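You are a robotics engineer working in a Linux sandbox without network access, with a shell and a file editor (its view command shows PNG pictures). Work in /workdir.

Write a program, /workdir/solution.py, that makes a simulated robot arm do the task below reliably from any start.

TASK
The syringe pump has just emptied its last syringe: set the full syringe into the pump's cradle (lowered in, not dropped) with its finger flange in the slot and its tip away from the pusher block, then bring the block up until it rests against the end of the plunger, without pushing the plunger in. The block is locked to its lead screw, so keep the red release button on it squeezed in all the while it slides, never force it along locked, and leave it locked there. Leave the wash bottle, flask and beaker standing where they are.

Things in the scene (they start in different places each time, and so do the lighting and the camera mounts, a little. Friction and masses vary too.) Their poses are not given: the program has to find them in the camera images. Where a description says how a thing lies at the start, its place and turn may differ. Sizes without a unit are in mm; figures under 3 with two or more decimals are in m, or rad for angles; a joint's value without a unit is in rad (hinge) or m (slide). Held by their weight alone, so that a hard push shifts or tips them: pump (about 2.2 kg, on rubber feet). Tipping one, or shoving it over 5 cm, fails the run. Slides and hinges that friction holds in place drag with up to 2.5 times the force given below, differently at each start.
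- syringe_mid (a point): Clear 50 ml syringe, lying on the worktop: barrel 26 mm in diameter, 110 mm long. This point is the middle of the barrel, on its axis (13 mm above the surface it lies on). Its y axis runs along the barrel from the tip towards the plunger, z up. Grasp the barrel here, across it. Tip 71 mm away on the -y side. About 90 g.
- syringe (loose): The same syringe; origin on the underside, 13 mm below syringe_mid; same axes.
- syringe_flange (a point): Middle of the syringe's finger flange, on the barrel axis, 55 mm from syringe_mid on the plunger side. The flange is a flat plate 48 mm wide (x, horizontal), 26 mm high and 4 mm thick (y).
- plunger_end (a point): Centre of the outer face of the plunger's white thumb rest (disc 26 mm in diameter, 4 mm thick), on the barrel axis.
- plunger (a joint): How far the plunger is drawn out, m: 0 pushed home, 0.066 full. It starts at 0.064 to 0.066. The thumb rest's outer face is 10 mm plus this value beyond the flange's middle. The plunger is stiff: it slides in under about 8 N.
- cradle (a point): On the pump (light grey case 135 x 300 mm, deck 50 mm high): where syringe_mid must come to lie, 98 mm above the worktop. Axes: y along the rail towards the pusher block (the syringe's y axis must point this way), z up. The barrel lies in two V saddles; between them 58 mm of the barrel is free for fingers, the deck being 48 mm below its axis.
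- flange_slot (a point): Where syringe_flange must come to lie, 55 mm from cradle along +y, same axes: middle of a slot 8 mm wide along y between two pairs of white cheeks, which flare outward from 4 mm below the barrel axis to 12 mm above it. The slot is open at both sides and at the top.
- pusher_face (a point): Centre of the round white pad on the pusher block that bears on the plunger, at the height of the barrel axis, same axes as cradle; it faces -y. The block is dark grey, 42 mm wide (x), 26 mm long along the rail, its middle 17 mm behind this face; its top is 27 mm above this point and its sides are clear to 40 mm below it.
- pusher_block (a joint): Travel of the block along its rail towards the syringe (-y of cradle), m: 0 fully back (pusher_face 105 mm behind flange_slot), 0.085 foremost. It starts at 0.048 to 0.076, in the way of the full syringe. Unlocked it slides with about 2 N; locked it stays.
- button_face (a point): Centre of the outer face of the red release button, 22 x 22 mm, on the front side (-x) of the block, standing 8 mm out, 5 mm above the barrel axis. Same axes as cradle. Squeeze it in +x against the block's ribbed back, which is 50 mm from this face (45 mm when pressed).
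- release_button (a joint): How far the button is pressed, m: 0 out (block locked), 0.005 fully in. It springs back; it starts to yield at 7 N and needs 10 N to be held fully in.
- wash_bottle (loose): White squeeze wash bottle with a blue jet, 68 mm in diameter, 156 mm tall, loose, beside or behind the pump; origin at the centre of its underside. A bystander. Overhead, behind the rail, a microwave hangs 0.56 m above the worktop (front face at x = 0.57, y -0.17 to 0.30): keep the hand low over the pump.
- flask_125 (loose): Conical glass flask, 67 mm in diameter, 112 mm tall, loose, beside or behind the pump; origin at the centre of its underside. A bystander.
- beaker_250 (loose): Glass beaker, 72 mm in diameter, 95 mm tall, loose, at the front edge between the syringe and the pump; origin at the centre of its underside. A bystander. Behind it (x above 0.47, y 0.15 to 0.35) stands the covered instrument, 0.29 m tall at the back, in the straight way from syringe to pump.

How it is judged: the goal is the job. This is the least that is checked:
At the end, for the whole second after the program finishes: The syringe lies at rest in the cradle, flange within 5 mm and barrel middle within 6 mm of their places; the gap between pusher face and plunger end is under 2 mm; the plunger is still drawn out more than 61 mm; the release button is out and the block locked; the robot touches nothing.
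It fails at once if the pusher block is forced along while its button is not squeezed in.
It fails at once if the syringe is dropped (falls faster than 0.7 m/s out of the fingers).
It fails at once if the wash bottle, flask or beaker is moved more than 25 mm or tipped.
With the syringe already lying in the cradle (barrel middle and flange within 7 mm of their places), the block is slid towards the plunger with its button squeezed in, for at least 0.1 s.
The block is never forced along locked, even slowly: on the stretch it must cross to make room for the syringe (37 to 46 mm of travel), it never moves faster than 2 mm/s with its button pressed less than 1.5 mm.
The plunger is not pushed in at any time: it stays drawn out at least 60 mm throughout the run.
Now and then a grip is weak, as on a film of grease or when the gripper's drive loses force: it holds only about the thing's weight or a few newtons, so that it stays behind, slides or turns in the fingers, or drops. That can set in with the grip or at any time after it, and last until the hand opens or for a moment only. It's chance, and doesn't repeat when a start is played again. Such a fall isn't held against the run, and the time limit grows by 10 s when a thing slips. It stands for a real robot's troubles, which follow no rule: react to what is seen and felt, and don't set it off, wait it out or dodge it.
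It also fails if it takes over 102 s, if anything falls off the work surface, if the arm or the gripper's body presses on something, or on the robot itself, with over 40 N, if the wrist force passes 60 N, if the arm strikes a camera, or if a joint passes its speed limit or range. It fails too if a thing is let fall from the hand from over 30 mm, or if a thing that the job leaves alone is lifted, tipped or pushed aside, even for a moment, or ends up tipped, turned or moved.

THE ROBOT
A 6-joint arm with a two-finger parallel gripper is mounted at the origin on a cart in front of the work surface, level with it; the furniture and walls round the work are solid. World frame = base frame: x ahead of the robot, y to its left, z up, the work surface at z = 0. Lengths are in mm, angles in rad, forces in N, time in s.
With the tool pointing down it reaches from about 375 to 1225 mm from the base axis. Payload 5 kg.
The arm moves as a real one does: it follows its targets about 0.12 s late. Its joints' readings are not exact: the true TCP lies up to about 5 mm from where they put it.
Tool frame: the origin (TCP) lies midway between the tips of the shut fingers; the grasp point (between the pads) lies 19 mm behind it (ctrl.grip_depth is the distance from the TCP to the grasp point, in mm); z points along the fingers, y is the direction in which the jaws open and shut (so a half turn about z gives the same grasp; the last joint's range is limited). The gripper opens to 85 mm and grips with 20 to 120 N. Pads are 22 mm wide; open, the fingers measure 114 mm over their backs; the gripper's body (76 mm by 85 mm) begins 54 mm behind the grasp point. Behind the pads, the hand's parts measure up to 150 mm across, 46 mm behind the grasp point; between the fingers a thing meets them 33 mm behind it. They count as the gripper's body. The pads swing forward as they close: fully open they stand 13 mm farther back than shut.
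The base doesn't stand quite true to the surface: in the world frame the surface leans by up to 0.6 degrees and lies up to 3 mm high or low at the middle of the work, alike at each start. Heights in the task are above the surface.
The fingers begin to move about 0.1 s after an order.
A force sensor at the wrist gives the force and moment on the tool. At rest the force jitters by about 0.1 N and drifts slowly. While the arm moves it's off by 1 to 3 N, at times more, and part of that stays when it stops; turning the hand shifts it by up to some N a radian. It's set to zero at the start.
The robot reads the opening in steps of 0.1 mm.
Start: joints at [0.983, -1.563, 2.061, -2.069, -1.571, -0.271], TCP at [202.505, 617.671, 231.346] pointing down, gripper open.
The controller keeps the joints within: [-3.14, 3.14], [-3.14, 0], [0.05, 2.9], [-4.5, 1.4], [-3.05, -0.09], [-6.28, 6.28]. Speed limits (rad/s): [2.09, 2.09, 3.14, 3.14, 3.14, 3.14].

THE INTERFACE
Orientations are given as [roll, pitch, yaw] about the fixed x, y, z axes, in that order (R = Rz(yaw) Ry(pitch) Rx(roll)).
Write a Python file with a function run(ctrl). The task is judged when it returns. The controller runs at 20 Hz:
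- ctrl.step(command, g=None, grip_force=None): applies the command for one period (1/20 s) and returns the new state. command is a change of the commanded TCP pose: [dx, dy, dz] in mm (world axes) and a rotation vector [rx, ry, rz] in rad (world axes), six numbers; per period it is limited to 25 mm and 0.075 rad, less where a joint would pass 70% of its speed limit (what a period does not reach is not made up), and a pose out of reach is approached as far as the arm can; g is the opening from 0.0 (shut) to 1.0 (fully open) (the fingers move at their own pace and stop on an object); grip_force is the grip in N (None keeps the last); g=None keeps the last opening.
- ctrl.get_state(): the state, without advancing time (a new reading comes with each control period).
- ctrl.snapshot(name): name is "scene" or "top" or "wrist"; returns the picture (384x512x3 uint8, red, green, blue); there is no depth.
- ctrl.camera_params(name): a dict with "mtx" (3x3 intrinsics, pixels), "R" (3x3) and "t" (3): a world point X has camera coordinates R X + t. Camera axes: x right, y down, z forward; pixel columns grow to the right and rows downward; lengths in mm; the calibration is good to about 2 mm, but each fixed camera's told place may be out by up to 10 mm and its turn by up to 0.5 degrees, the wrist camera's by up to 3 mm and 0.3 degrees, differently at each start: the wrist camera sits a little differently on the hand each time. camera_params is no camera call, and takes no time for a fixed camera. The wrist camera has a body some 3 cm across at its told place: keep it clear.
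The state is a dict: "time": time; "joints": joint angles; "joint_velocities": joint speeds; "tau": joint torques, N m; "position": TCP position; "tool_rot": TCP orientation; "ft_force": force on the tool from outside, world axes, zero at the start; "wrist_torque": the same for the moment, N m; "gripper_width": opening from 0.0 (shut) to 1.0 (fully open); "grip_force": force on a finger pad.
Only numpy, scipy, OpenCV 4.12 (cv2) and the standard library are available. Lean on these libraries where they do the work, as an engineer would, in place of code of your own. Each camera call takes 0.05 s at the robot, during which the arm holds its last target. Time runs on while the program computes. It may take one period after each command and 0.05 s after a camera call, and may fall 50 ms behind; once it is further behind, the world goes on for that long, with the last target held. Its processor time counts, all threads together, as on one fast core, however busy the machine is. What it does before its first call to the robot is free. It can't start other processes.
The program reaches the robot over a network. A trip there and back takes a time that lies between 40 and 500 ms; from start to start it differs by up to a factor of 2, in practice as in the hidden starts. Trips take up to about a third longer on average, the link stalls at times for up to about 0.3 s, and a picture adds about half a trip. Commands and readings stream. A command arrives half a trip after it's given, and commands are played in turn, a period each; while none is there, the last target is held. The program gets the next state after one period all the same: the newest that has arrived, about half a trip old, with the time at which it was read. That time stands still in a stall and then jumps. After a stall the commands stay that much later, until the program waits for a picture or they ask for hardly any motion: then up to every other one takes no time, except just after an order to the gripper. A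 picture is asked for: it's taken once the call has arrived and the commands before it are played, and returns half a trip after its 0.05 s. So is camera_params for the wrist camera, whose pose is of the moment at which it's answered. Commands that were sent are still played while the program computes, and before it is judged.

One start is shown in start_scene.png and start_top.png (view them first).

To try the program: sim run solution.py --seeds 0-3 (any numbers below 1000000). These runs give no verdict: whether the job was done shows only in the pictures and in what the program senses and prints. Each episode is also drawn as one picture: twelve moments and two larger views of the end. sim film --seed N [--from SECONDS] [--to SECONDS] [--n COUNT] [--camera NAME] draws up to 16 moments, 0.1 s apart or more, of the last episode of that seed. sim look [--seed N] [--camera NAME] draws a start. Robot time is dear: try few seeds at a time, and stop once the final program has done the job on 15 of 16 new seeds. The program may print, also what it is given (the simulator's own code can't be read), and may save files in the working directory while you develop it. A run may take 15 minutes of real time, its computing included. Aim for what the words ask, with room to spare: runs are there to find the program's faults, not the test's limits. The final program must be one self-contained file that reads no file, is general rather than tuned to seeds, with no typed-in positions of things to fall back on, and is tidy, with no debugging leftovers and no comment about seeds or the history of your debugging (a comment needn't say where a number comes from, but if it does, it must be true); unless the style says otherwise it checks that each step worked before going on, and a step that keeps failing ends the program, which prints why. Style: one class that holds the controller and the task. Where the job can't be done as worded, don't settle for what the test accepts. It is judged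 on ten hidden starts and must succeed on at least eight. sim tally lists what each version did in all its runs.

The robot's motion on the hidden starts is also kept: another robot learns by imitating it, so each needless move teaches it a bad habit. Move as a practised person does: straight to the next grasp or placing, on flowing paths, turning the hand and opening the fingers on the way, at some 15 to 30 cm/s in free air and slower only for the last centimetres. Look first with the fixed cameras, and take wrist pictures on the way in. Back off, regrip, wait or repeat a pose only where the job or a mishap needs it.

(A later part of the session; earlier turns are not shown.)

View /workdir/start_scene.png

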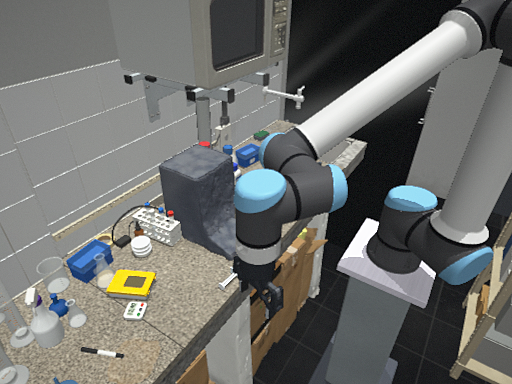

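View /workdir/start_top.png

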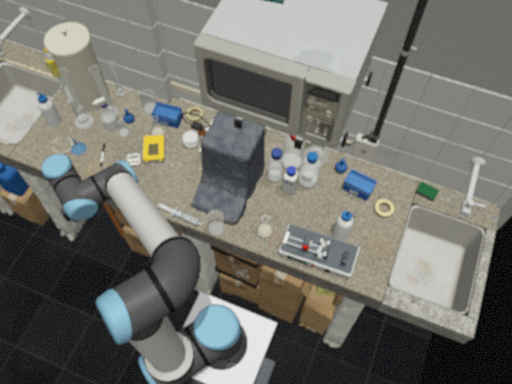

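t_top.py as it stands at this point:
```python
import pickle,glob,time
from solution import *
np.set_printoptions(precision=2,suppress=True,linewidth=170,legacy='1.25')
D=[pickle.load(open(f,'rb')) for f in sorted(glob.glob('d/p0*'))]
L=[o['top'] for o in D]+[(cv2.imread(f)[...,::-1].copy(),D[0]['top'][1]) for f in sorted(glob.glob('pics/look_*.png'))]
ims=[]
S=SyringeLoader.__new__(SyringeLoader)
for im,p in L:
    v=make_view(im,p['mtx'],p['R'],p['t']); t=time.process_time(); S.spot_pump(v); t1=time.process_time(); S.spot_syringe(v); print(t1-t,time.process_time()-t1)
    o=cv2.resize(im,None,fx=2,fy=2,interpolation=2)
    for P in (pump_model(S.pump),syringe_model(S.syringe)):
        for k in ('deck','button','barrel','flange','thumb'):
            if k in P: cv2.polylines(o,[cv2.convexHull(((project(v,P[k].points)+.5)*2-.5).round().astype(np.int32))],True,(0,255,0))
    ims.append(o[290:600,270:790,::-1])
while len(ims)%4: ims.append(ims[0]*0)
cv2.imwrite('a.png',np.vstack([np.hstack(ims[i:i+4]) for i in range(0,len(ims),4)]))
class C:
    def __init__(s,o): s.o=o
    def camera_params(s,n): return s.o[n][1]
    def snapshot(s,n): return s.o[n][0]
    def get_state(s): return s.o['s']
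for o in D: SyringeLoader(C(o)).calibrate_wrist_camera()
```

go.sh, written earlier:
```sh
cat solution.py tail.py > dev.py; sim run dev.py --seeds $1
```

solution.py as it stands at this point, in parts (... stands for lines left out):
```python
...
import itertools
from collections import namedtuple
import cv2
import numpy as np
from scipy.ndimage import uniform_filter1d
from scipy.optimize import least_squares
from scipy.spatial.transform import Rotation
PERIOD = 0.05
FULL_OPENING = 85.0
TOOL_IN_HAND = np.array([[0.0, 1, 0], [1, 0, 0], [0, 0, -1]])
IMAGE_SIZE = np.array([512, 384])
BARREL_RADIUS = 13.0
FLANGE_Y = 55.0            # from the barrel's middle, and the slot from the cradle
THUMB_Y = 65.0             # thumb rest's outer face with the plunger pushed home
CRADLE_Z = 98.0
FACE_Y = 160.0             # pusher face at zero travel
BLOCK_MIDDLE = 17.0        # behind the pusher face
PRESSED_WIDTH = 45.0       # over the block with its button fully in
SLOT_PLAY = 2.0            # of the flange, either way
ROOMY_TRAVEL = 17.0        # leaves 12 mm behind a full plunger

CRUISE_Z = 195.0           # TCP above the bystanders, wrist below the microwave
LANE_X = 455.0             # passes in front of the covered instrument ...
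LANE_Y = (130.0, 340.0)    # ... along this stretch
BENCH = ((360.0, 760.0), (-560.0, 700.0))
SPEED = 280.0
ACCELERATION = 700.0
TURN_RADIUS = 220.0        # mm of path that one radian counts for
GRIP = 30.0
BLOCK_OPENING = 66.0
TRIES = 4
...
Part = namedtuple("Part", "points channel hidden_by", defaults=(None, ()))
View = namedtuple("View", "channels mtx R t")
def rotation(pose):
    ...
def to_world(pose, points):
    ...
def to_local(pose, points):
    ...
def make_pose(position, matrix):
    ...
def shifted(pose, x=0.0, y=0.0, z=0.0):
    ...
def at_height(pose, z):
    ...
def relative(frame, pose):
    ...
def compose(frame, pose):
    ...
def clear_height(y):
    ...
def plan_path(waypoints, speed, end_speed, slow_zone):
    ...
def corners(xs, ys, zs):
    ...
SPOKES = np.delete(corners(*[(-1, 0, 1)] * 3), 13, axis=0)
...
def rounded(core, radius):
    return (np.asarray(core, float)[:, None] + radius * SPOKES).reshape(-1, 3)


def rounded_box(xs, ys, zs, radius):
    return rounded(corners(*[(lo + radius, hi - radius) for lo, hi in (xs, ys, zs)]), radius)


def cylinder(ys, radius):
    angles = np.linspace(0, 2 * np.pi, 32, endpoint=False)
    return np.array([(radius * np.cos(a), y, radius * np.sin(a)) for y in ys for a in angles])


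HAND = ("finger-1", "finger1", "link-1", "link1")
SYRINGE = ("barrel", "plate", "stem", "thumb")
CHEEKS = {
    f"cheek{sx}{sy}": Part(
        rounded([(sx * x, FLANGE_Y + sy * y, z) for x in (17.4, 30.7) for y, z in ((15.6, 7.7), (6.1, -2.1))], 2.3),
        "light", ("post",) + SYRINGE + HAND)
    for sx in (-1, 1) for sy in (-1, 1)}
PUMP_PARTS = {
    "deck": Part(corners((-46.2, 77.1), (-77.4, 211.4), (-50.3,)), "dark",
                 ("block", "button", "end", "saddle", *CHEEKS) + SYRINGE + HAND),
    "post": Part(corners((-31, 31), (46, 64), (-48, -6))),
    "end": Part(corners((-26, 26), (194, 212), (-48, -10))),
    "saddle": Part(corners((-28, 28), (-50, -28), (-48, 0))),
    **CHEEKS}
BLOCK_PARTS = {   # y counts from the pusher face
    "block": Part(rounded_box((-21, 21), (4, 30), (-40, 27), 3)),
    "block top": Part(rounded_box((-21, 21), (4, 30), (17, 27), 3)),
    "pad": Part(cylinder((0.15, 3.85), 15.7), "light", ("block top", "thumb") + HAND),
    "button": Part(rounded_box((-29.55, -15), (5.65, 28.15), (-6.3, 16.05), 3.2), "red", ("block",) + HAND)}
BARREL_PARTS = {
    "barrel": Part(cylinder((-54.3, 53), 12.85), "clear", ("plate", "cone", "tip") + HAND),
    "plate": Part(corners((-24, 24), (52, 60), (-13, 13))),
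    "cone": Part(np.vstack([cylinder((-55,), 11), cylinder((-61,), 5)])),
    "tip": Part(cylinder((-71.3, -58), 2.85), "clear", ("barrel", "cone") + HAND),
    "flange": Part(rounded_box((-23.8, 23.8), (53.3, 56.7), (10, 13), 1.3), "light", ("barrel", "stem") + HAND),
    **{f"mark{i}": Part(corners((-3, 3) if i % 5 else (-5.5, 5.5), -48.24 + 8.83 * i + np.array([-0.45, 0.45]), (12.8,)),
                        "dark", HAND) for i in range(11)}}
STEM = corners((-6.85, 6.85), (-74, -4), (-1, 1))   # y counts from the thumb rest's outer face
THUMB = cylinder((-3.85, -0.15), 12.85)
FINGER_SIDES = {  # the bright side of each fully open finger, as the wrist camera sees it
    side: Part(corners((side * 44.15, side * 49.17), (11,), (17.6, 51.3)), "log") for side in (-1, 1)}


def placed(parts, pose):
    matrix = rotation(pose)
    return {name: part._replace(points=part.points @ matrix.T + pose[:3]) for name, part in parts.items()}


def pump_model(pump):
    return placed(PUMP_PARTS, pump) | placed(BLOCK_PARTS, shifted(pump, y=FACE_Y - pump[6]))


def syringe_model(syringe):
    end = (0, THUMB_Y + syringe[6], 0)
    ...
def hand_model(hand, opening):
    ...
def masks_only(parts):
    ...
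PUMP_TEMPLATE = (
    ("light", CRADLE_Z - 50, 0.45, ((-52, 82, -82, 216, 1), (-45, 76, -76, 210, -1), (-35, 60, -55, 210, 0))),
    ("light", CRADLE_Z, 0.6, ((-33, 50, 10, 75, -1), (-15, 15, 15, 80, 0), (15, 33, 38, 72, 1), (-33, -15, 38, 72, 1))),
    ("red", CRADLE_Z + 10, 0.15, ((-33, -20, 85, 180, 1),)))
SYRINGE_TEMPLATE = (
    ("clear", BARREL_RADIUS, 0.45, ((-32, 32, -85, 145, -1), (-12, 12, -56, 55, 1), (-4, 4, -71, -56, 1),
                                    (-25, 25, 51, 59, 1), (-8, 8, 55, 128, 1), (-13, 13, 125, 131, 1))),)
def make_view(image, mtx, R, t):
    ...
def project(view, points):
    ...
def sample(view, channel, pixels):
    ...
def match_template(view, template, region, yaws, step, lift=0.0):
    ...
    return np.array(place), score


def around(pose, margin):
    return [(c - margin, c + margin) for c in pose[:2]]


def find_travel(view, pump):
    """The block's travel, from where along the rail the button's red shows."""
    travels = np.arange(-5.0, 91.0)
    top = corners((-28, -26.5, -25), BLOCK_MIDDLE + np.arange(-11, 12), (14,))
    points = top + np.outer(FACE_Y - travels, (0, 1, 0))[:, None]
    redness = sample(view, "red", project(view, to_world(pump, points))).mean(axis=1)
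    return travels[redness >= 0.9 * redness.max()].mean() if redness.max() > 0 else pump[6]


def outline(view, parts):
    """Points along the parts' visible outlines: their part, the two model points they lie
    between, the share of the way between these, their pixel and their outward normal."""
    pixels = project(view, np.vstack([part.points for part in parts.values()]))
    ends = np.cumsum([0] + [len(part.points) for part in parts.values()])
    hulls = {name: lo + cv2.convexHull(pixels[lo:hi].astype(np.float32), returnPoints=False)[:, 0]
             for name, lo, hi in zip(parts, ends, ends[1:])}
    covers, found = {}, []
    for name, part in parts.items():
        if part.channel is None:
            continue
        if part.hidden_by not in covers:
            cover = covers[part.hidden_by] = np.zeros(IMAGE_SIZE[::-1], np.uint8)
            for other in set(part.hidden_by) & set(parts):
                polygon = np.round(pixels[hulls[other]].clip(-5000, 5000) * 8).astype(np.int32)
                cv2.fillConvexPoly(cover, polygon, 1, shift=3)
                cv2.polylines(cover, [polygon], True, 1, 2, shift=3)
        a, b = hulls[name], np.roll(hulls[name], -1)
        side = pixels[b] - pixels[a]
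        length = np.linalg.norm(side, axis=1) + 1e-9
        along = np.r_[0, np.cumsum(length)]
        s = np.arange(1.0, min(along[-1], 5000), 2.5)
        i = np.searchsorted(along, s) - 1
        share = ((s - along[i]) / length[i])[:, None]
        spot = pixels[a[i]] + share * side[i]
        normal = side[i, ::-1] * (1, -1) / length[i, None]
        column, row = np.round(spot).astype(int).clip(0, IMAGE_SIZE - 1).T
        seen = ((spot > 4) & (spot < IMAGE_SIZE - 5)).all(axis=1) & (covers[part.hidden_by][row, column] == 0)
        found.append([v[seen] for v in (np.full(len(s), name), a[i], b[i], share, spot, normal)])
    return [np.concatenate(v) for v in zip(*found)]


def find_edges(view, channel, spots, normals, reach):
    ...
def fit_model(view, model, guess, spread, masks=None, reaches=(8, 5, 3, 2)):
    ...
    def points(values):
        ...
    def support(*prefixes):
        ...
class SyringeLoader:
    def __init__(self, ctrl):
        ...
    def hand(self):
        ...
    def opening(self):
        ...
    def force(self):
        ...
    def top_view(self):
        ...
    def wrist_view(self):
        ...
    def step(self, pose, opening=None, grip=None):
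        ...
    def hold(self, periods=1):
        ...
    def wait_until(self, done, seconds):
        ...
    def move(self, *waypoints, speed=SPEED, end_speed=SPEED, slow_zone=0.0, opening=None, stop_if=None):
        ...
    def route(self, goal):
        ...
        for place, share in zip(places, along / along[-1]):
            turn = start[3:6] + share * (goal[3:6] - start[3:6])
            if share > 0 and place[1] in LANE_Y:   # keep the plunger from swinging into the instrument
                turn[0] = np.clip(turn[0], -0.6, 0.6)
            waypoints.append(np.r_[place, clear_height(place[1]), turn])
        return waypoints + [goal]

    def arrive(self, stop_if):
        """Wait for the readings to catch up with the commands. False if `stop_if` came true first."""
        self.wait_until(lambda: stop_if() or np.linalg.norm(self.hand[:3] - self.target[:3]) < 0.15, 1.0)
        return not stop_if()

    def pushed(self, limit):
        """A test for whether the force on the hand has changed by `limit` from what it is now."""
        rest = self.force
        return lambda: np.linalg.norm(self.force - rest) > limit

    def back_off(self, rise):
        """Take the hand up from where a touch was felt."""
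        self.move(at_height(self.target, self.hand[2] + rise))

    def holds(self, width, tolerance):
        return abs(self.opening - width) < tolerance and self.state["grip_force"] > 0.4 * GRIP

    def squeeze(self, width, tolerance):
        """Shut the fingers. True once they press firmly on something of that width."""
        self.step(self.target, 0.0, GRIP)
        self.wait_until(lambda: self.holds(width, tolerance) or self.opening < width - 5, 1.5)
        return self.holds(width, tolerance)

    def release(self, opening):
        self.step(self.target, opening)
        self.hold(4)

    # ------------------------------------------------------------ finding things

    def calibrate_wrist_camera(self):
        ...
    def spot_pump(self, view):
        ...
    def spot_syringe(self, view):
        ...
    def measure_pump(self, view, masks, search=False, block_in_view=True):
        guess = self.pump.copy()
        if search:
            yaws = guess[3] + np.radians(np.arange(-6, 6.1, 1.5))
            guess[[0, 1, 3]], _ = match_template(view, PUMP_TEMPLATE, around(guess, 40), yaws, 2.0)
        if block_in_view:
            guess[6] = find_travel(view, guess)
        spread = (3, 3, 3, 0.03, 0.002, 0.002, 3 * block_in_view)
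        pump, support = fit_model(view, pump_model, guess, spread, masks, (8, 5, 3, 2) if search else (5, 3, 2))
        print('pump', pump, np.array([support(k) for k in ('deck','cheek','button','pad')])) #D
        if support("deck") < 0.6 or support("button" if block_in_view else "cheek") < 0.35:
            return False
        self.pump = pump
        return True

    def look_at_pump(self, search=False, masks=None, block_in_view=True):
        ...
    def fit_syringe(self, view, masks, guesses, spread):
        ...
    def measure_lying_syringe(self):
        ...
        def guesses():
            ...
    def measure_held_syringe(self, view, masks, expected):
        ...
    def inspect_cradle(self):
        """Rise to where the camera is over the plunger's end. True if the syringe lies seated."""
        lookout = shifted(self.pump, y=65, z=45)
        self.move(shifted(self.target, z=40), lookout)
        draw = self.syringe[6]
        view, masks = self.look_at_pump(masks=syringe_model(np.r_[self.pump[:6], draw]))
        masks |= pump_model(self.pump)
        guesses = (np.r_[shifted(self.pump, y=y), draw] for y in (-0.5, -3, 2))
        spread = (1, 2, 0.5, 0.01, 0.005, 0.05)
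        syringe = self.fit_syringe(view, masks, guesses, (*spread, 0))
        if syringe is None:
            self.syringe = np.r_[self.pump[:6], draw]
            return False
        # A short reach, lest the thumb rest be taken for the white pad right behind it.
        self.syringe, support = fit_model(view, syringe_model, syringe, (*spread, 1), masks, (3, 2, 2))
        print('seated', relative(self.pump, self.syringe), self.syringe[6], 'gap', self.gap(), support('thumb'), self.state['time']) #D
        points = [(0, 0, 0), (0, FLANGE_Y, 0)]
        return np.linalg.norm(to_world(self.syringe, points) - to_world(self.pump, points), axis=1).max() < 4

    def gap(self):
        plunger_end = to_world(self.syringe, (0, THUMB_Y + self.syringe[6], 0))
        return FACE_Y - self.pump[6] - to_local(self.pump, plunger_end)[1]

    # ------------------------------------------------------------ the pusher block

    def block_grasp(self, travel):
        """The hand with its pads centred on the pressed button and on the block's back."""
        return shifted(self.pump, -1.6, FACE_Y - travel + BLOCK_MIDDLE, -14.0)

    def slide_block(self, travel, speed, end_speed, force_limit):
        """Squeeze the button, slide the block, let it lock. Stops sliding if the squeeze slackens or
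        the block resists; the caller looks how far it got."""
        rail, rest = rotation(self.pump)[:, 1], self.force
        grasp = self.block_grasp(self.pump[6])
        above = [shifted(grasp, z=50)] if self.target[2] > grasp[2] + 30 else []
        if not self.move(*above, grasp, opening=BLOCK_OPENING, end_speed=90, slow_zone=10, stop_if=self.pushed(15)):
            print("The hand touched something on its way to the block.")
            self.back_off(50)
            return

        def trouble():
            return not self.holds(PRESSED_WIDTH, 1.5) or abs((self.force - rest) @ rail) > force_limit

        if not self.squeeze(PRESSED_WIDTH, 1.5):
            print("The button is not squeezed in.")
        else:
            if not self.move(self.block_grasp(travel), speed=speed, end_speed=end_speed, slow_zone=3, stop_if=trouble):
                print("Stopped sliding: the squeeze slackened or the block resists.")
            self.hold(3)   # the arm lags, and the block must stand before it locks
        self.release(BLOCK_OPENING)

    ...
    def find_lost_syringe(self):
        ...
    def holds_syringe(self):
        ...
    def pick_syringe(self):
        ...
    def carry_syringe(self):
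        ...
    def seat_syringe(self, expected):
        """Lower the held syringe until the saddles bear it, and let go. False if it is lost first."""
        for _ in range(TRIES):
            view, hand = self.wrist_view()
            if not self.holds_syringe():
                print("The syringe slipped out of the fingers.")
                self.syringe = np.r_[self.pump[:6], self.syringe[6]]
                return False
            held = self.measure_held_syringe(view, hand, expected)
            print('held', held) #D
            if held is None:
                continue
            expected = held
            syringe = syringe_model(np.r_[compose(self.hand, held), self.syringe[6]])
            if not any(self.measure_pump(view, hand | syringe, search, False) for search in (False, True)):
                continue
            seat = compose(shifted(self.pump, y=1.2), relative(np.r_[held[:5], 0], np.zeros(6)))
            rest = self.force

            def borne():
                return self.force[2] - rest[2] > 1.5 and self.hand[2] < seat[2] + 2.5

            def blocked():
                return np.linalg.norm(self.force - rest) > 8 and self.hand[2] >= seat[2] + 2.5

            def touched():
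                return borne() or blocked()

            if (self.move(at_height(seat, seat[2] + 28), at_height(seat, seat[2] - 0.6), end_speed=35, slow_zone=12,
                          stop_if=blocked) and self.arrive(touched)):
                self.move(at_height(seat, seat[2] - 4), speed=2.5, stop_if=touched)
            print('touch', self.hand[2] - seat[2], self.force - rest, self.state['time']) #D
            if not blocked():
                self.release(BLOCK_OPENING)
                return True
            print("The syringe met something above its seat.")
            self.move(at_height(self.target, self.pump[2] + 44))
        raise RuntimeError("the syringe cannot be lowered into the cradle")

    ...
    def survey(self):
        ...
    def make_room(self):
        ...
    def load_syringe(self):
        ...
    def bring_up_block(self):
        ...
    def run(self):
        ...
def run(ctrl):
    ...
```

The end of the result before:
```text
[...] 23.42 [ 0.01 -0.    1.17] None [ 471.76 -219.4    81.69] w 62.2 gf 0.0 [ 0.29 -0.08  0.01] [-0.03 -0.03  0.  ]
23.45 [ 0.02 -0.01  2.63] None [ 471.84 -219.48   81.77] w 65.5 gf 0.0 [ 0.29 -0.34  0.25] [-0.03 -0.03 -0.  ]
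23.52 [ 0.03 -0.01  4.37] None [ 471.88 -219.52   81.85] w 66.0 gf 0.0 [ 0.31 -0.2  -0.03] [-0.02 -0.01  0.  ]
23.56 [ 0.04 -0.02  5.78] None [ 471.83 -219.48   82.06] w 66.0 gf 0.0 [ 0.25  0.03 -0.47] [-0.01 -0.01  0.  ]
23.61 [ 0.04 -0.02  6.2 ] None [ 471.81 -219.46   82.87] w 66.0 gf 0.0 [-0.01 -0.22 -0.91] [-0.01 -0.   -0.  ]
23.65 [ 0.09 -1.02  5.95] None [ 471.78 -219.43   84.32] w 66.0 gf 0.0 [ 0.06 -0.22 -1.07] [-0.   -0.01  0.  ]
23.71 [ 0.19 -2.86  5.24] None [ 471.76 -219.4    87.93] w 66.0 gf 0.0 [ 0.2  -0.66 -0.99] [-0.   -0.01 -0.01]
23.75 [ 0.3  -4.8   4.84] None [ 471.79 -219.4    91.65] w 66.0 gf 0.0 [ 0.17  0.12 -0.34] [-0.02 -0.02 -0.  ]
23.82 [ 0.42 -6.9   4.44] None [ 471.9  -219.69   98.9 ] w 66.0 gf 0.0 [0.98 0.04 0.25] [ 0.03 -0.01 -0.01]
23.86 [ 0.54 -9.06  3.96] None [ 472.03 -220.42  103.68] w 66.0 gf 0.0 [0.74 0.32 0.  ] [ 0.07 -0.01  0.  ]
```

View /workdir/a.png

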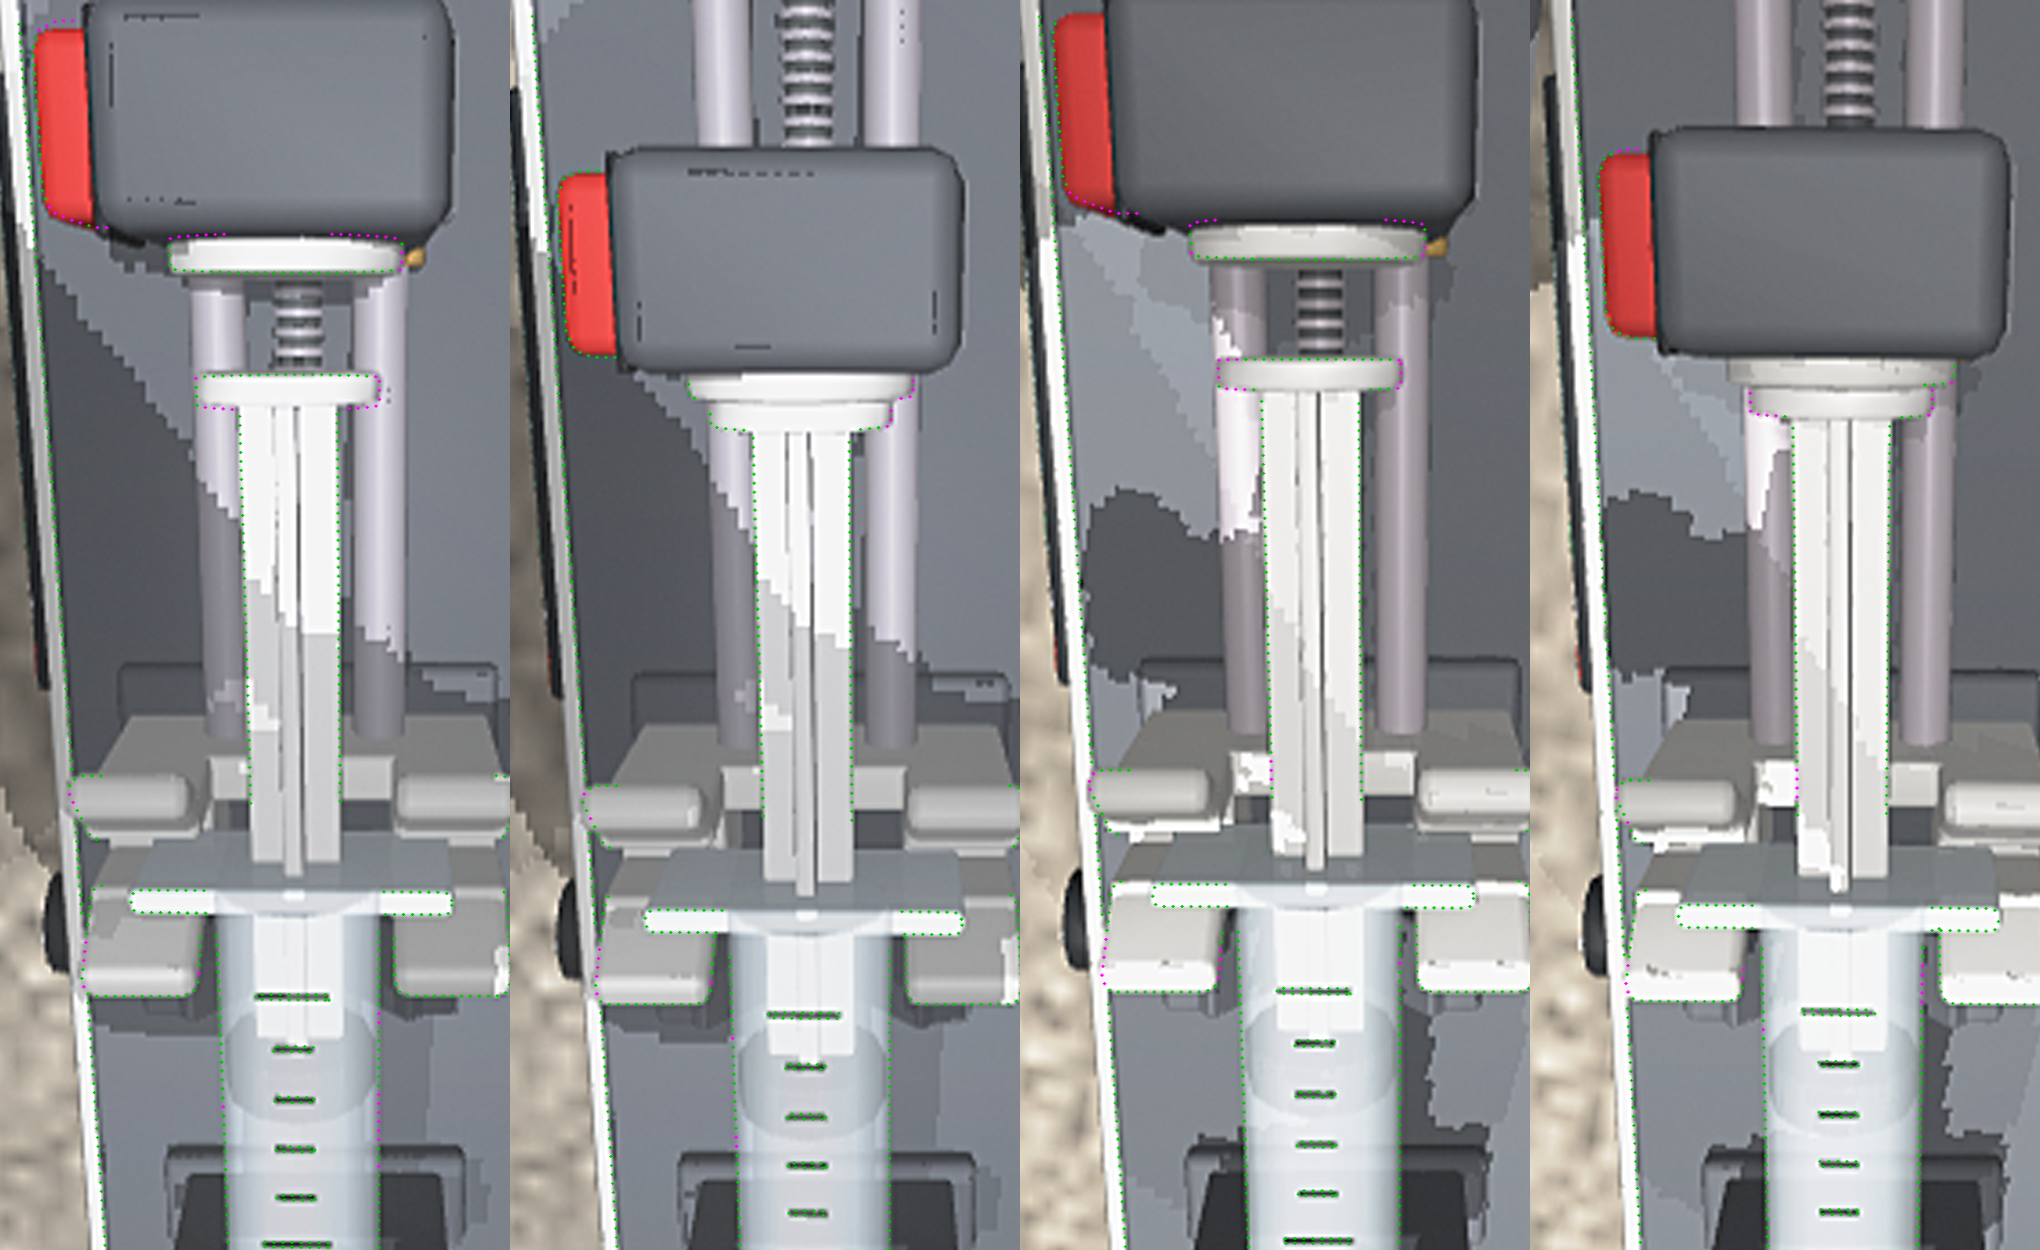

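```bash
cd /workdir; python3 - <<'E'
s=open('solution.py').read()
def R(a,b):
    global s
    assert a in s,a
    s=s.replace(a,b)
R('''def cylinder(ys, radius):
    angles = np.linspace(0, 2 * np.pi, 32, endpoint=False)
    return np.array([(radius * np.cos(a), y, radius * np.sin(a)) for y in ys for a in angles])
''','''def cylinder(ys, radius, arc=np.pi):
    """A cylinder along y, or only the band within `arc` of its top."""
    return np.array([(radius * np.sin(a), y, radius * np.cos(a)) for y in ys for a in np.linspace(-arc, arc, 33)])
''')
R('''    "pad": Part(cylinder((0.15, 3.85), 15.7), "light", ("block top", "thumb") + HAND),''','''    "pad": Part(cylinder((0.15, 3.85), 15.7, 0.9), "light", ("block top", "thumb") + HAND),''')
R('THUMB = cylinder((-3.85, -0.15), 12.85)','THUMB = cylinder((-3.85, -0.15), 12.85, 1.1)')
R('(4, 30), (17, 27), 3)','(4.6, 30), (17, 27), 3)')
R('''        spread = (3, 3, 3, 0.03, 0.002, 0.002, 3 * block_in_view)
        pump, support = fit_model(view, pump_model, guess, spread, masks, (8, 5, 3, 2) if search else (5, 3, 2))''','''        height, tilt = (3, 0.002) if search else (0.3, 0.0005)
        pump, support = fit_model(view, pump_model, guess, (3, 3, height, 0.03, tilt, tilt, 3 * block_in_view), masks)''')
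a=s.index("        spread = (1, 2, 0.5, 0.01"); b=s.index("    def gap(self)")
s=s[:a]+'''        syringe = self.fit_syringe(view, masks, guesses, (1, 2, 1, 0.01, 0.005, 0.05, 0))
        self.syringe = np.r_[self.pump[:6], draw] if syringe is None else syringe
        points = [(0, 0, 0), (0, FLANGE_Y, 0)]
        if syringe is None or np.abs(to_world(syringe, points) - to_world(self.pump, points)).max() > 4:
            return False

        def seated(values):   # in the saddles it can only slide and roll
            y, roll, drawn = values
            return np.r_[compose(self.pump, np.array([0, y, 0, 0, 0, roll])), drawn]

        # A short reach, lest the thumb rest be taken for the white pad right behind it.
        guess = to_local(self.pump, syringe[:3])[1], relative(self.pump, syringe)[5], draw
        values, support = fit_model(view, lambda v: syringe_model(seated(v)), guess, (2, 0.05, 1), masks, (4, 3, 2))
        self.syringe = seated(values)
        print('seated', values, 'gap', self.gap(), support('thumb'), support('flange'), support('mark'), self.state['time']) #D
        return True

'''+s[b:]
R("shifted(self.pump, y=65, z=45)","shifted(self.pump, y=62, z=48)")
# eased squeeze
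R('''    def release(self, opening):''','''    def ease_fingers(self, pose, start, end):
        """Change the opening evenly while the hand makes a small shift."""
        origin = self.target
        for share in np.linspace(0, 1, 6)[1:]:
            self.step(origin + share * (pose - origin), start + share * (end - start), GRIP)

    def release(self, opening):''')
R('''        grasp = self.block_grasp(self.pump[6])
        above''','''        pressed = self.block_grasp(self.pump[6])
        grasp = shifted(pressed, *BUTTON_OUT)
        above''')
R('''        if not self.squeeze(PRESSED_WIDTH, 1.5):''','''        self.step(self.target, 51.0, GRIP)
        self.hold(2)
        self.ease_fingers(pressed, 51.0, PRESSED_WIDTH - 1)
        if not self.squeeze(PRESSED_WIDTH, 1.5):''')
R('''        self.release(BLOCK_OPENING)

    # ----''','''        self.ease_fingers(shifted(self.target, *BUTTON_OUT), PRESSED_WIDTH, 53.0)
        self.release(BLOCK_OPENING)

    # ----''')
R("self.hold(3)   # the arm","self.hold(2)   # the arm")
R("        self.hold(4)\n","        self.hold(3)\n")
R("shifted(self.pump, -1.6, FACE","shifted(self.pump, -1.8, FACE")
R('''SLOT_PLAY =''','''BUTTON_OUT = (-2.1, 0, -1)  # the hand's shift between a pressed button and a free one, which spares the pump a shove
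SLOT_PLAY =''')
a=s.index("    def arrive("); b=s.index("    def pushed(")
s=s[:a]+s[b:]
a=s.index("            rest = self.force\n\n            def borne"); b=s.index("                self.release(BLOCK_OPENING)\n                return True")
s=s[:a]+'''            rest = self.force

            def blocked():
                return np.linalg.norm(self.force - rest) > 8 and self.hand[2] > seat[2] + 3

            def touched():
                return blocked() or (self.force[2] - rest[2] > 1.5 and self.hand[2] <= seat[2] + 3)

            if self.move(at_height(seat, seat[2] + 28), at_height(seat, seat[2] + 1.5), end_speed=35, slow_zone=10,
                         stop_if=blocked):
                self.move(at_height(seat, seat[2] - 4), speed=2.0, stop_if=touched)
            print('touch', self.hand[2] - seat[2], self.force - rest, self.state['time']) #D
            if not blocked():
'''+s[b:]
open('solution.py','w').write(s)
E
cat > t_gap.py <<'E'
import pickle,glob,sys,io,contextlib
from solution import *
np.set_printoptions(precision=2,suppress=True,linewidth=170,legacy='1.25')
for f in sorted(glob.glob('d/r_*')):
    o=pickle.load(open(f,'rb')); n=len(o['pics'])
    if n!=8: continue
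    T=SyringeLoader.__new__(SyringeLoader); T.move=lambda *a,**k:1; T.target=np.zeros(6); T.syringe=np.r_[np.zeros(6),65]
    T.pump=[F for F in o['fits'] if F['pic']==5 and F['name']=='pump_model'][-1]['v'].copy(); T.pump[6]=17
    out=[]
    for k in (6,7):
        F=[F for F in o['fits'] if F['pic']==k][0]; T.state=o['pics'][k][2]
        T.wrist_view=lambda:(make_view(o['pics'][k][1],*F['cam']),hand_model(T.hand,T.opening))
        b=io.StringIO()
        with contextlib.redirect_stdout(b): T.inspect_cradle()
        y=to_local(T.pump,T.syringe[:3])[1]; out.append(np.array([T.pump[6],y,T.syringe[6],T.gap()]))
    # hand travel while gripping
    st=o['steps'][o['pics'][6][3]:o['pics'][7][3]]; g=[s for c,_,s in st if s['grip_force']>25]; ax=rotation(T.pump)[:,1]
    print(f[-8:-4],'travel,y,draw,gap',out[0],out[1],'moved %.2f hand %.2f'%(out[1][0]-out[0][0],(g[1]['position']-g[-1]['position'])@ax),'F mid %.1f end %.1f'%(np.median([s['ft_force']@ax for s in g]),max(s['ft_force']@ax for s in g[-5:])))
E
python3 t_gap.py
```

```text
6410 travel,y,draw,gap [17.02 -0.63 65.92 12.68] [31.19 -1.51 65.23  0.1 ] moved 14.17 hand 14.14 F mid 3.5 end 4.1
6434 travel,y,draw,gap [16.88 -0.79 65.98 12.92] [30.55 -1.81 66.16  0.1 ] moved 13.67 hand 13.60 F mid 2.2 end 2.5
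8013 travel,y,draw,gap [16.92 -0.94 65.87 13.14] [31.38 -1.73 65.22  0.12] moved 14.46 hand 14.11 F mid 2.1 end 2.4
8849 travel,y,draw,gap [17.46  0.21 65.42 11.92] [31.51 -1.13 64.52  0.11] moved 14.05 hand 13.98 F mid 1.8 end 2.1
0011 travel,y,draw,gap [17.1  -0.28 65.88 12.3 ] [30.73 -1.96 65.96  0.26] moved 13.64 hand 13.74 F mid 3.6 end 3.7
0689 travel,y,draw,gap [17.41 -0.55 65.27 12.87] [31.75 -2.27 65.57 -0.05] moved 14.34 hand 14.19 F mid 3.9 end 8.8
3291 travel,y,draw,gap [17.12 -0.22 65.32 12.79] [31.48 -2.2  65.64  0.08] moved 14.37 hand 14.29 F mid 2.6 end 8.5
6123 travel,y,draw,gap [17.41 -0.65 65.88 12.36] [30.67 -1.96 66.2   0.09] moved 13.26 hand 13.26 F mid 3.7 end 4.0
7437 travel,y,draw,gap [17.36 -0.91 65.11 13.44] [31.73 -2.19 65.32  0.14] moved 14.37 hand 14.62 F mid 2.2 end 10.1
```

```bash
cd /workdir; python3 - <<'E'
s=open('solution.py').read()
def R(a,b):
    global s
    assert a in s,a
    s=s.replace(a,b)
R("shifted(self.pump, y=62, z=48)","shifted(self.pump, y=58, z=55)")
a=s.index("def find_travel"); b=s.index("def outline")
s=s[:a]+'''def find_travel(view, pump):
    """The block's travel, from where along the rail the button's red begins and ends."""
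    travels = np.arange(-5.0, 91.0)
    strip = corners((-28.5, -27, -25.5), BLOCK_MIDDLE + np.arange(-19.5, 20), (14,))
    sign = np.where(np.abs(strip[:, 1] - BLOCK_MIDDLE) < 11, 1, -1)
    points = strip + np.outer(FACE_Y - travels, (0, 1, 0))[:, None]
    return travels[np.argmax(sample(view, "red", project(view, to_world(pump, points))) @ sign)]


'''+s[b:]
open('solution.py','w').write(s)
E
python3 t_gap.py | head -3; python3 t_top.py | grep "spot pump" | cut -c1-90 | head -6; sh go.sh 9-16 | grep -v -e spot -e ' fit' -e cal -e drawn,
```

```text
6410 travel,y,draw,gap [17.02 -0.63 65.92 12.68] [31.19 -1.51 65.23  0.1 ] moved 14.17 hand 14.14 F mid 3.5 end 4.1
6434 travel,y,draw,gap [16.88 -0.79 65.98 12.92] [30.55 -1.81 66.16  0.1 ] moved 13.67 hand 13.60 F mid 2.2 end 2.5
8013 travel,y,draw,gap [16.92 -0.94 65.87 13.14] [31.38 -1.73 65.22  0.12] moved 14.46 hand 14.11 F mid 2.1 end 2.4
spot pump [ 560.   -295.     98.      0.21    0.      0.     55.  ] 1.2494728565216064
spot pump [ 490.   -345.     98.     -0.07    0.      0.     73.  ] 1.3762540817260742
spot pump [ 475. -335.   98.    0.    0.    0.   52.] 1.3364307880401611
spot pump [ 525.   -410.     98.      0.14    0.      0.     50.  ] 1.309162974357605
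spot pump [ 445.   -345.     98.      0.07    0.      0.     56.  ] 1.2713558673858643
spot pump [ 570.   -295.     98.      0.21    0.      0.     49.  ] 1.1704890727996826
seed 9: ran (26.52 s, 0.46 s of it while the program computed)
  peaks (forces smoothed over 0.04 s; joint_speed as a share of its limit): {'wrist_N': 10.14, 'joint_speed': 0.35}
  printed:
    pump [ 494.153 -278.52    96.079    0.173    0.004    0.003   67.962] [0.99  0.97  0.955 0.333]
    pump [ 493.91  -278.31    96.185    0.172    0.004    0.003   17.257] [0.968 0.    0.977 0.   ]
    held [-0.024 -1.2    8.314  0.003 -0.013 -0.   ]
    pump [ 494.386 -279.085   95.392    0.173    0.005    0.003   17.257] [1.   0.95 0.   0.  ]
    touch 0.46893730006927115 [0.009 0.596 2.019] 18.925
    pump [ 494.055 -277.974   96.124    0.172    0.004    0.003   17.061] [0.953 0.867 0.917 0.896]
    seated [ 0.039  0.001 65.953] gap 11.947288745285334 0.8064516129032258 1.0 0.9722222222222222 20.35
    pump [ 494.139 -278.595   96.139    0.172    0.004    0.004   29.868] [0.954 0.893 0.929 0.647]
    seated [-0.959  0.001 65.948] gap 0.14336342838106475 0.4166666666666667 1.0 0.9705882352941176 25.1083
    Done: the block rests against the plunger, which is drawn out 65.9 mm.
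    log d/r_1799223376314.pkl t 25.175
seed 10: ran (28.56 s, 0.39 s of it while the program computed)
  peaks (forces smoothed over 0.04 s; joint_speed as a share of its limit): {'wrist_N': 8.93, 'joint_speed': 0.38}
  printed:
    pump [ 470.507 -391.995   95.298   -0.021    0.003    0.006   62.145] [0.957 0.968 0.955 0.   ]
    pump [ 470.401 -390.726   95.404   -0.022    0.003    0.006   17.417] [0.962 0.    0.976 0.   ]
    held [-0.135  0.309  9.645 -0.     0.009  0.002]
    pump [ 470.638 -391.353   94.752   -0.022    0.003    0.007   17.417] [1.    0.904 0.    0.   ]
    touch 0.48003187375863376 [0.966 0.063 1.666] 20.9083
    pump [ 470.473 -390.604   95.296   -0.022    0.002    0.007   16.955] [0.949 0.878 0.923 0.872]
    seated [ 0.106 -0.    64.741] gap 13.198825457862881 0.8 1.0 0.9252336448598131 22.4
    pump [ 470.281 -391.873   95.529   -0.021    0.002    0.007   31.226] [0.941 0.869 1.    0.167]
    seated [-0.983 -0.002 64.53 ] gap 0.22647902563025468 0.5833333333333334 1.0 1.0 27.125
    Done: the block rests against the plunger, which is drawn out 64.5 mm.
    log d/r_1799223377098.pkl t 27.2
seed 11: ran (25.91 s, 0.39 s of it while the program computed)
  peaks (forces smoothed over 0.04 s; joint_speed as a share of its limit): {'wrist_N': 10.61, 'joint_speed': 0.34}
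  printed:
    pump [ 540.112 -288.801   95.379    0.201    0.001   -0.      51.368] [0.944 0.968 1.    0.   ]
    pump [ 539.435 -286.52    95.876    0.195    0.001   -0.001   17.565] [0.989 0.    0.953 0.   ]
    held [ 0.105  0.083  8.855  0.005  0.004 -0.004]
    pump [ 540.348 -287.335   94.511    0.195    0.001    0.      17.565] [1.    0.885 0.    0.   ]
    touch 1.0284079395069767 [-1.602 -0.046  2.674] 18.3167
    pump [ 539.874 -285.642   95.634    0.195    0.001    0.      17.455] [0.942 0.951 0.923 0.875]
    seated [-0.482 -0.011 65.327] gap 12.699883309415299 0.7 0.8055555555555556 0.9626168224299065 19.8333
    pump [ 540.63  -286.702   95.499    0.191    0.001    0.001   30.733] [0.954 0.965 0.926 0.167]
    seated [-1.068 -0.016 65.241] gap 0.09413932213249154 0.5 0.7647058823529411 1.0 24.5083
    Done: the block rests against the plunger, which is drawn out 65.2 mm.
    log d/r_1799223375023.pkl t 24.5667
seed 12: ran (26.44 s, 0.46 s of it while the program computed)
  peaks (forces smoothed over 0.04 s; joint_speed as a share of its limit): {'wrist_N': 9.61, 'joint_speed': 0.34}
  printed:
    pump [ 484.529 -240.677   95.941    0.057    0.003    0.006   53.904] [0.974 0.969 1.    0.   ]
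    pump [ 484.282 -239.128   96.045    0.054    0.003    0.006   17.424] [0.974 0.    0.955 0.   ]
    held [-0.09  -0.654  8.181  0.001 -0.013  0.005]
    pump [ 484.857 -239.395   95.595    0.054    0.003    0.007   17.424] [1.    0.912 0.    0.   ]
    touch 0.09100709777146676 [-0.348  0.745  3.216] 18.9917
    pump [ 484.532 -239.18    95.916    0.054    0.002    0.007   16.972] [0.957 0.918 0.917 0.875]
    seated [ 0.606  0.003 65.996] gap 11.425990850368947 0.6129032258064516 1.0 0.9629629629629629 20.425
    pump [ 484.51  -239.747   95.968    0.054    0.001    0.007   29.678] [0.957 0.919 1.    0.538]
    seated [-0.751  0.004 66.008] gap 0.06467631519916495 0.6666666666666666 1.0 0.9519230769230769 25.025
    Done: the block rests against the plunger, which is drawn out 66.0 mm.
    log d/r_1799223374946.pkl t 25.1
seed 13: ran (27.8 s, 0.38 s of it while the program computed)
  peaks (forces smoothed over 0.04 s; joint_speed as a share of its limit): {'wrist_N': 10.58, 'joint_speed': 0.31}
  printed:
    pump [ 585.682 -297.646   94.956    0.231    0.005    0.      51.092] [0.996 0.803 1.    0.   ]
    pump [ 585.537 -297.036   95.109    0.227    0.006    0.      17.389] [0.974 0.    0.977 0.   ]
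    held [ 0.044 -0.73   9.878  0.002  0.009  0.001]
    pump [ 586.328 -297.431   94.717    0.227    0.006    0.001   17.389] [1.    0.949 0.    0.   ]
    touch 0.6450332907445784 [-1.571  0.12   2.123] 19.825
    pump [ 585.876 -296.548   95.153    0.227    0.005    0.001   17.233] [0.965 0.905 0.92  0.896]
    seated [-0.055 -0.008 64.787] gap 13.034988599831735 0.8064516129032258 1.0 0.9722222222222222 21.3583
    pump [ 586.168 -297.898   95.434    0.226    0.005    0.001   31.14 ] [0.962 0.884 1.    0.815]
    seated [-0.889 -0.006 64.683] gap 0.06583861898846521 0.5454545454545454 1.0 1.0 26.3667
    Done: the block rests against the plunger, which is drawn out 64.7 mm.
    log d/r_1799223411218.pkl t 26.4333
seed 14: ran (26.52 s, 0.29 s of it while the program computed)
  peaks (forces smoothed over 0.04 s; joint_speed as a share of its limit): {'wrist_N': 10.33, 'joint_speed': 0.31}
  printed:
    pump [ 560.857 -226.822   96.017    0.198    0.002    0.003   65.924] [0.993 0.922 1.    0.   ]
    pump [ 560.674 -225.847   96.234    0.197    0.003    0.004   17.393] [0.973 0.    0.955 0.   ]
    held [-0.1   -0.225  8.705 -0.001 -0.004  0.006]
    pump [ 561.272 -226.537   95.428    0.197    0.003    0.005   17.393] [1.    0.888 0.    0.   ]
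    touch 0.38944824684202217 [-0.044  0.208  2.655] 18.75
    pump [ 560.78  -225.736   96.076    0.197    0.002    0.005   17.037] [0.965 0.878 0.923 0.854]
    seated [ 0.03  -0.001 65.462] gap 12.471293795379864 0.8064516129032258 0.9722222222222222 0.9629629629629629 20.2583
    pump [ 560.901 -226.493   96.101    0.198    0.002    0.005   30.276] [0.961 0.882 1.    0.143]
    seated [-0.771 -0.003 65.389] gap 0.10553103792474872 0.5454545454545454 0.9722222222222222 0.9183673469387755 25.1167
    Done: the block rests against the plunger, which is drawn out 65.4 mm.
    log d/r_1799223409909.pkl t 25.1667
seed 15: ran (27.57 s, 0.38 s of it while the program computed)
  peaks (forces smoothed over 0.04 s; joint_speed as a share of its limit): {'wrist_N': 12.56, 'joint_speed': 0.35}
  printed:
    pump [ 485.65  -297.908   96.298   -0.056   -0.001    0.006   63.783] [0.946 0.955 1.    0.   ]
    pump [ 485.704 -296.61    96.5     -0.055   -0.001    0.006   17.42 ] [0.963 0.    0.953 0.   ]
    held [-0.094  0.633 10.092  0.001  0.004 -0.001]
    pump [ 486.086 -297.447   95.208   -0.056   -0.001    0.006   17.42 ] [1.    0.865 0.    0.   ]
    touch 0.178492059458506 [-1.33   1.259  4.803] 19.95
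    pump [ 485.8   -296.747   96.005   -0.056   -0.003    0.006   17.194] [0.956 0.859 0.846 0.812]
    seated [ 0.125 -0.002 64.639] gap 13.042240606994255 0.6774193548387096 0.9722222222222222 0.9259259259259259 21.4417
    pump [ 485.697 -297.628   96.112   -0.056   -0.003    0.007   31.085] [0.956 0.851 1.    0.143]
    seated [-0.812 -0.003 64.279] gap 0.4487729612462772 0.6774193548387096 1.0 1.0 26.1417
    Done: the block rests against the plunger, which is drawn out 64.3 mm.
    log d/r_1799223415007.pkl t 26.2167
seed 16: ran (27.87 s, 0.37 s of it while the program computed)
  peaks (forces smoothed over 0.04 s; joint_speed as a share of its limit): {'wrist_N': 9.98, 'joint_speed': 0.38}
  printed:
    pump [ 481.248 -386.806   95.294    0.038   -0.       0.003   65.316] [0.971 0.955 1.    0.667]
    pump [ 481.288 -385.253   95.579    0.034   -0.       0.003   17.645] [0.973 0.    0.977 0.   ]
    held [ 0.017  0.155  9.873  0.005  0.007 -0.003]
    pump [ 481.911 -386.077   94.378    0.033    0.       0.003   17.645] [1.   0.86 0.   0.  ]
    touch 0.36737469261616695 [-0.522  0.154  1.855] 20.3667
    pump [ 481.661 -385.169   95.085    0.033    0.       0.003   17.386] [0.961 0.837 0.923 0.875]
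    seated [-0.095 -0.003 64.412] gap 13.296749136999551 0.7741935483870968 1.0 0.9797979797979798 21.8167
    pump [ 482.164 -385.807   95.18     0.03    -0.       0.003   31.653] [0.962 0.871 1.    0.692]
    seated [-0.972 -0.002 64.271] gap 0.047750625363477184 0.6363636363636364 1.0 0.98989898989899 26.475
    Done: the block rests against the plunger, which is drawn out 64.3 mm.
    log d/r_1799223413561.pkl t 26.5417
8 run
```

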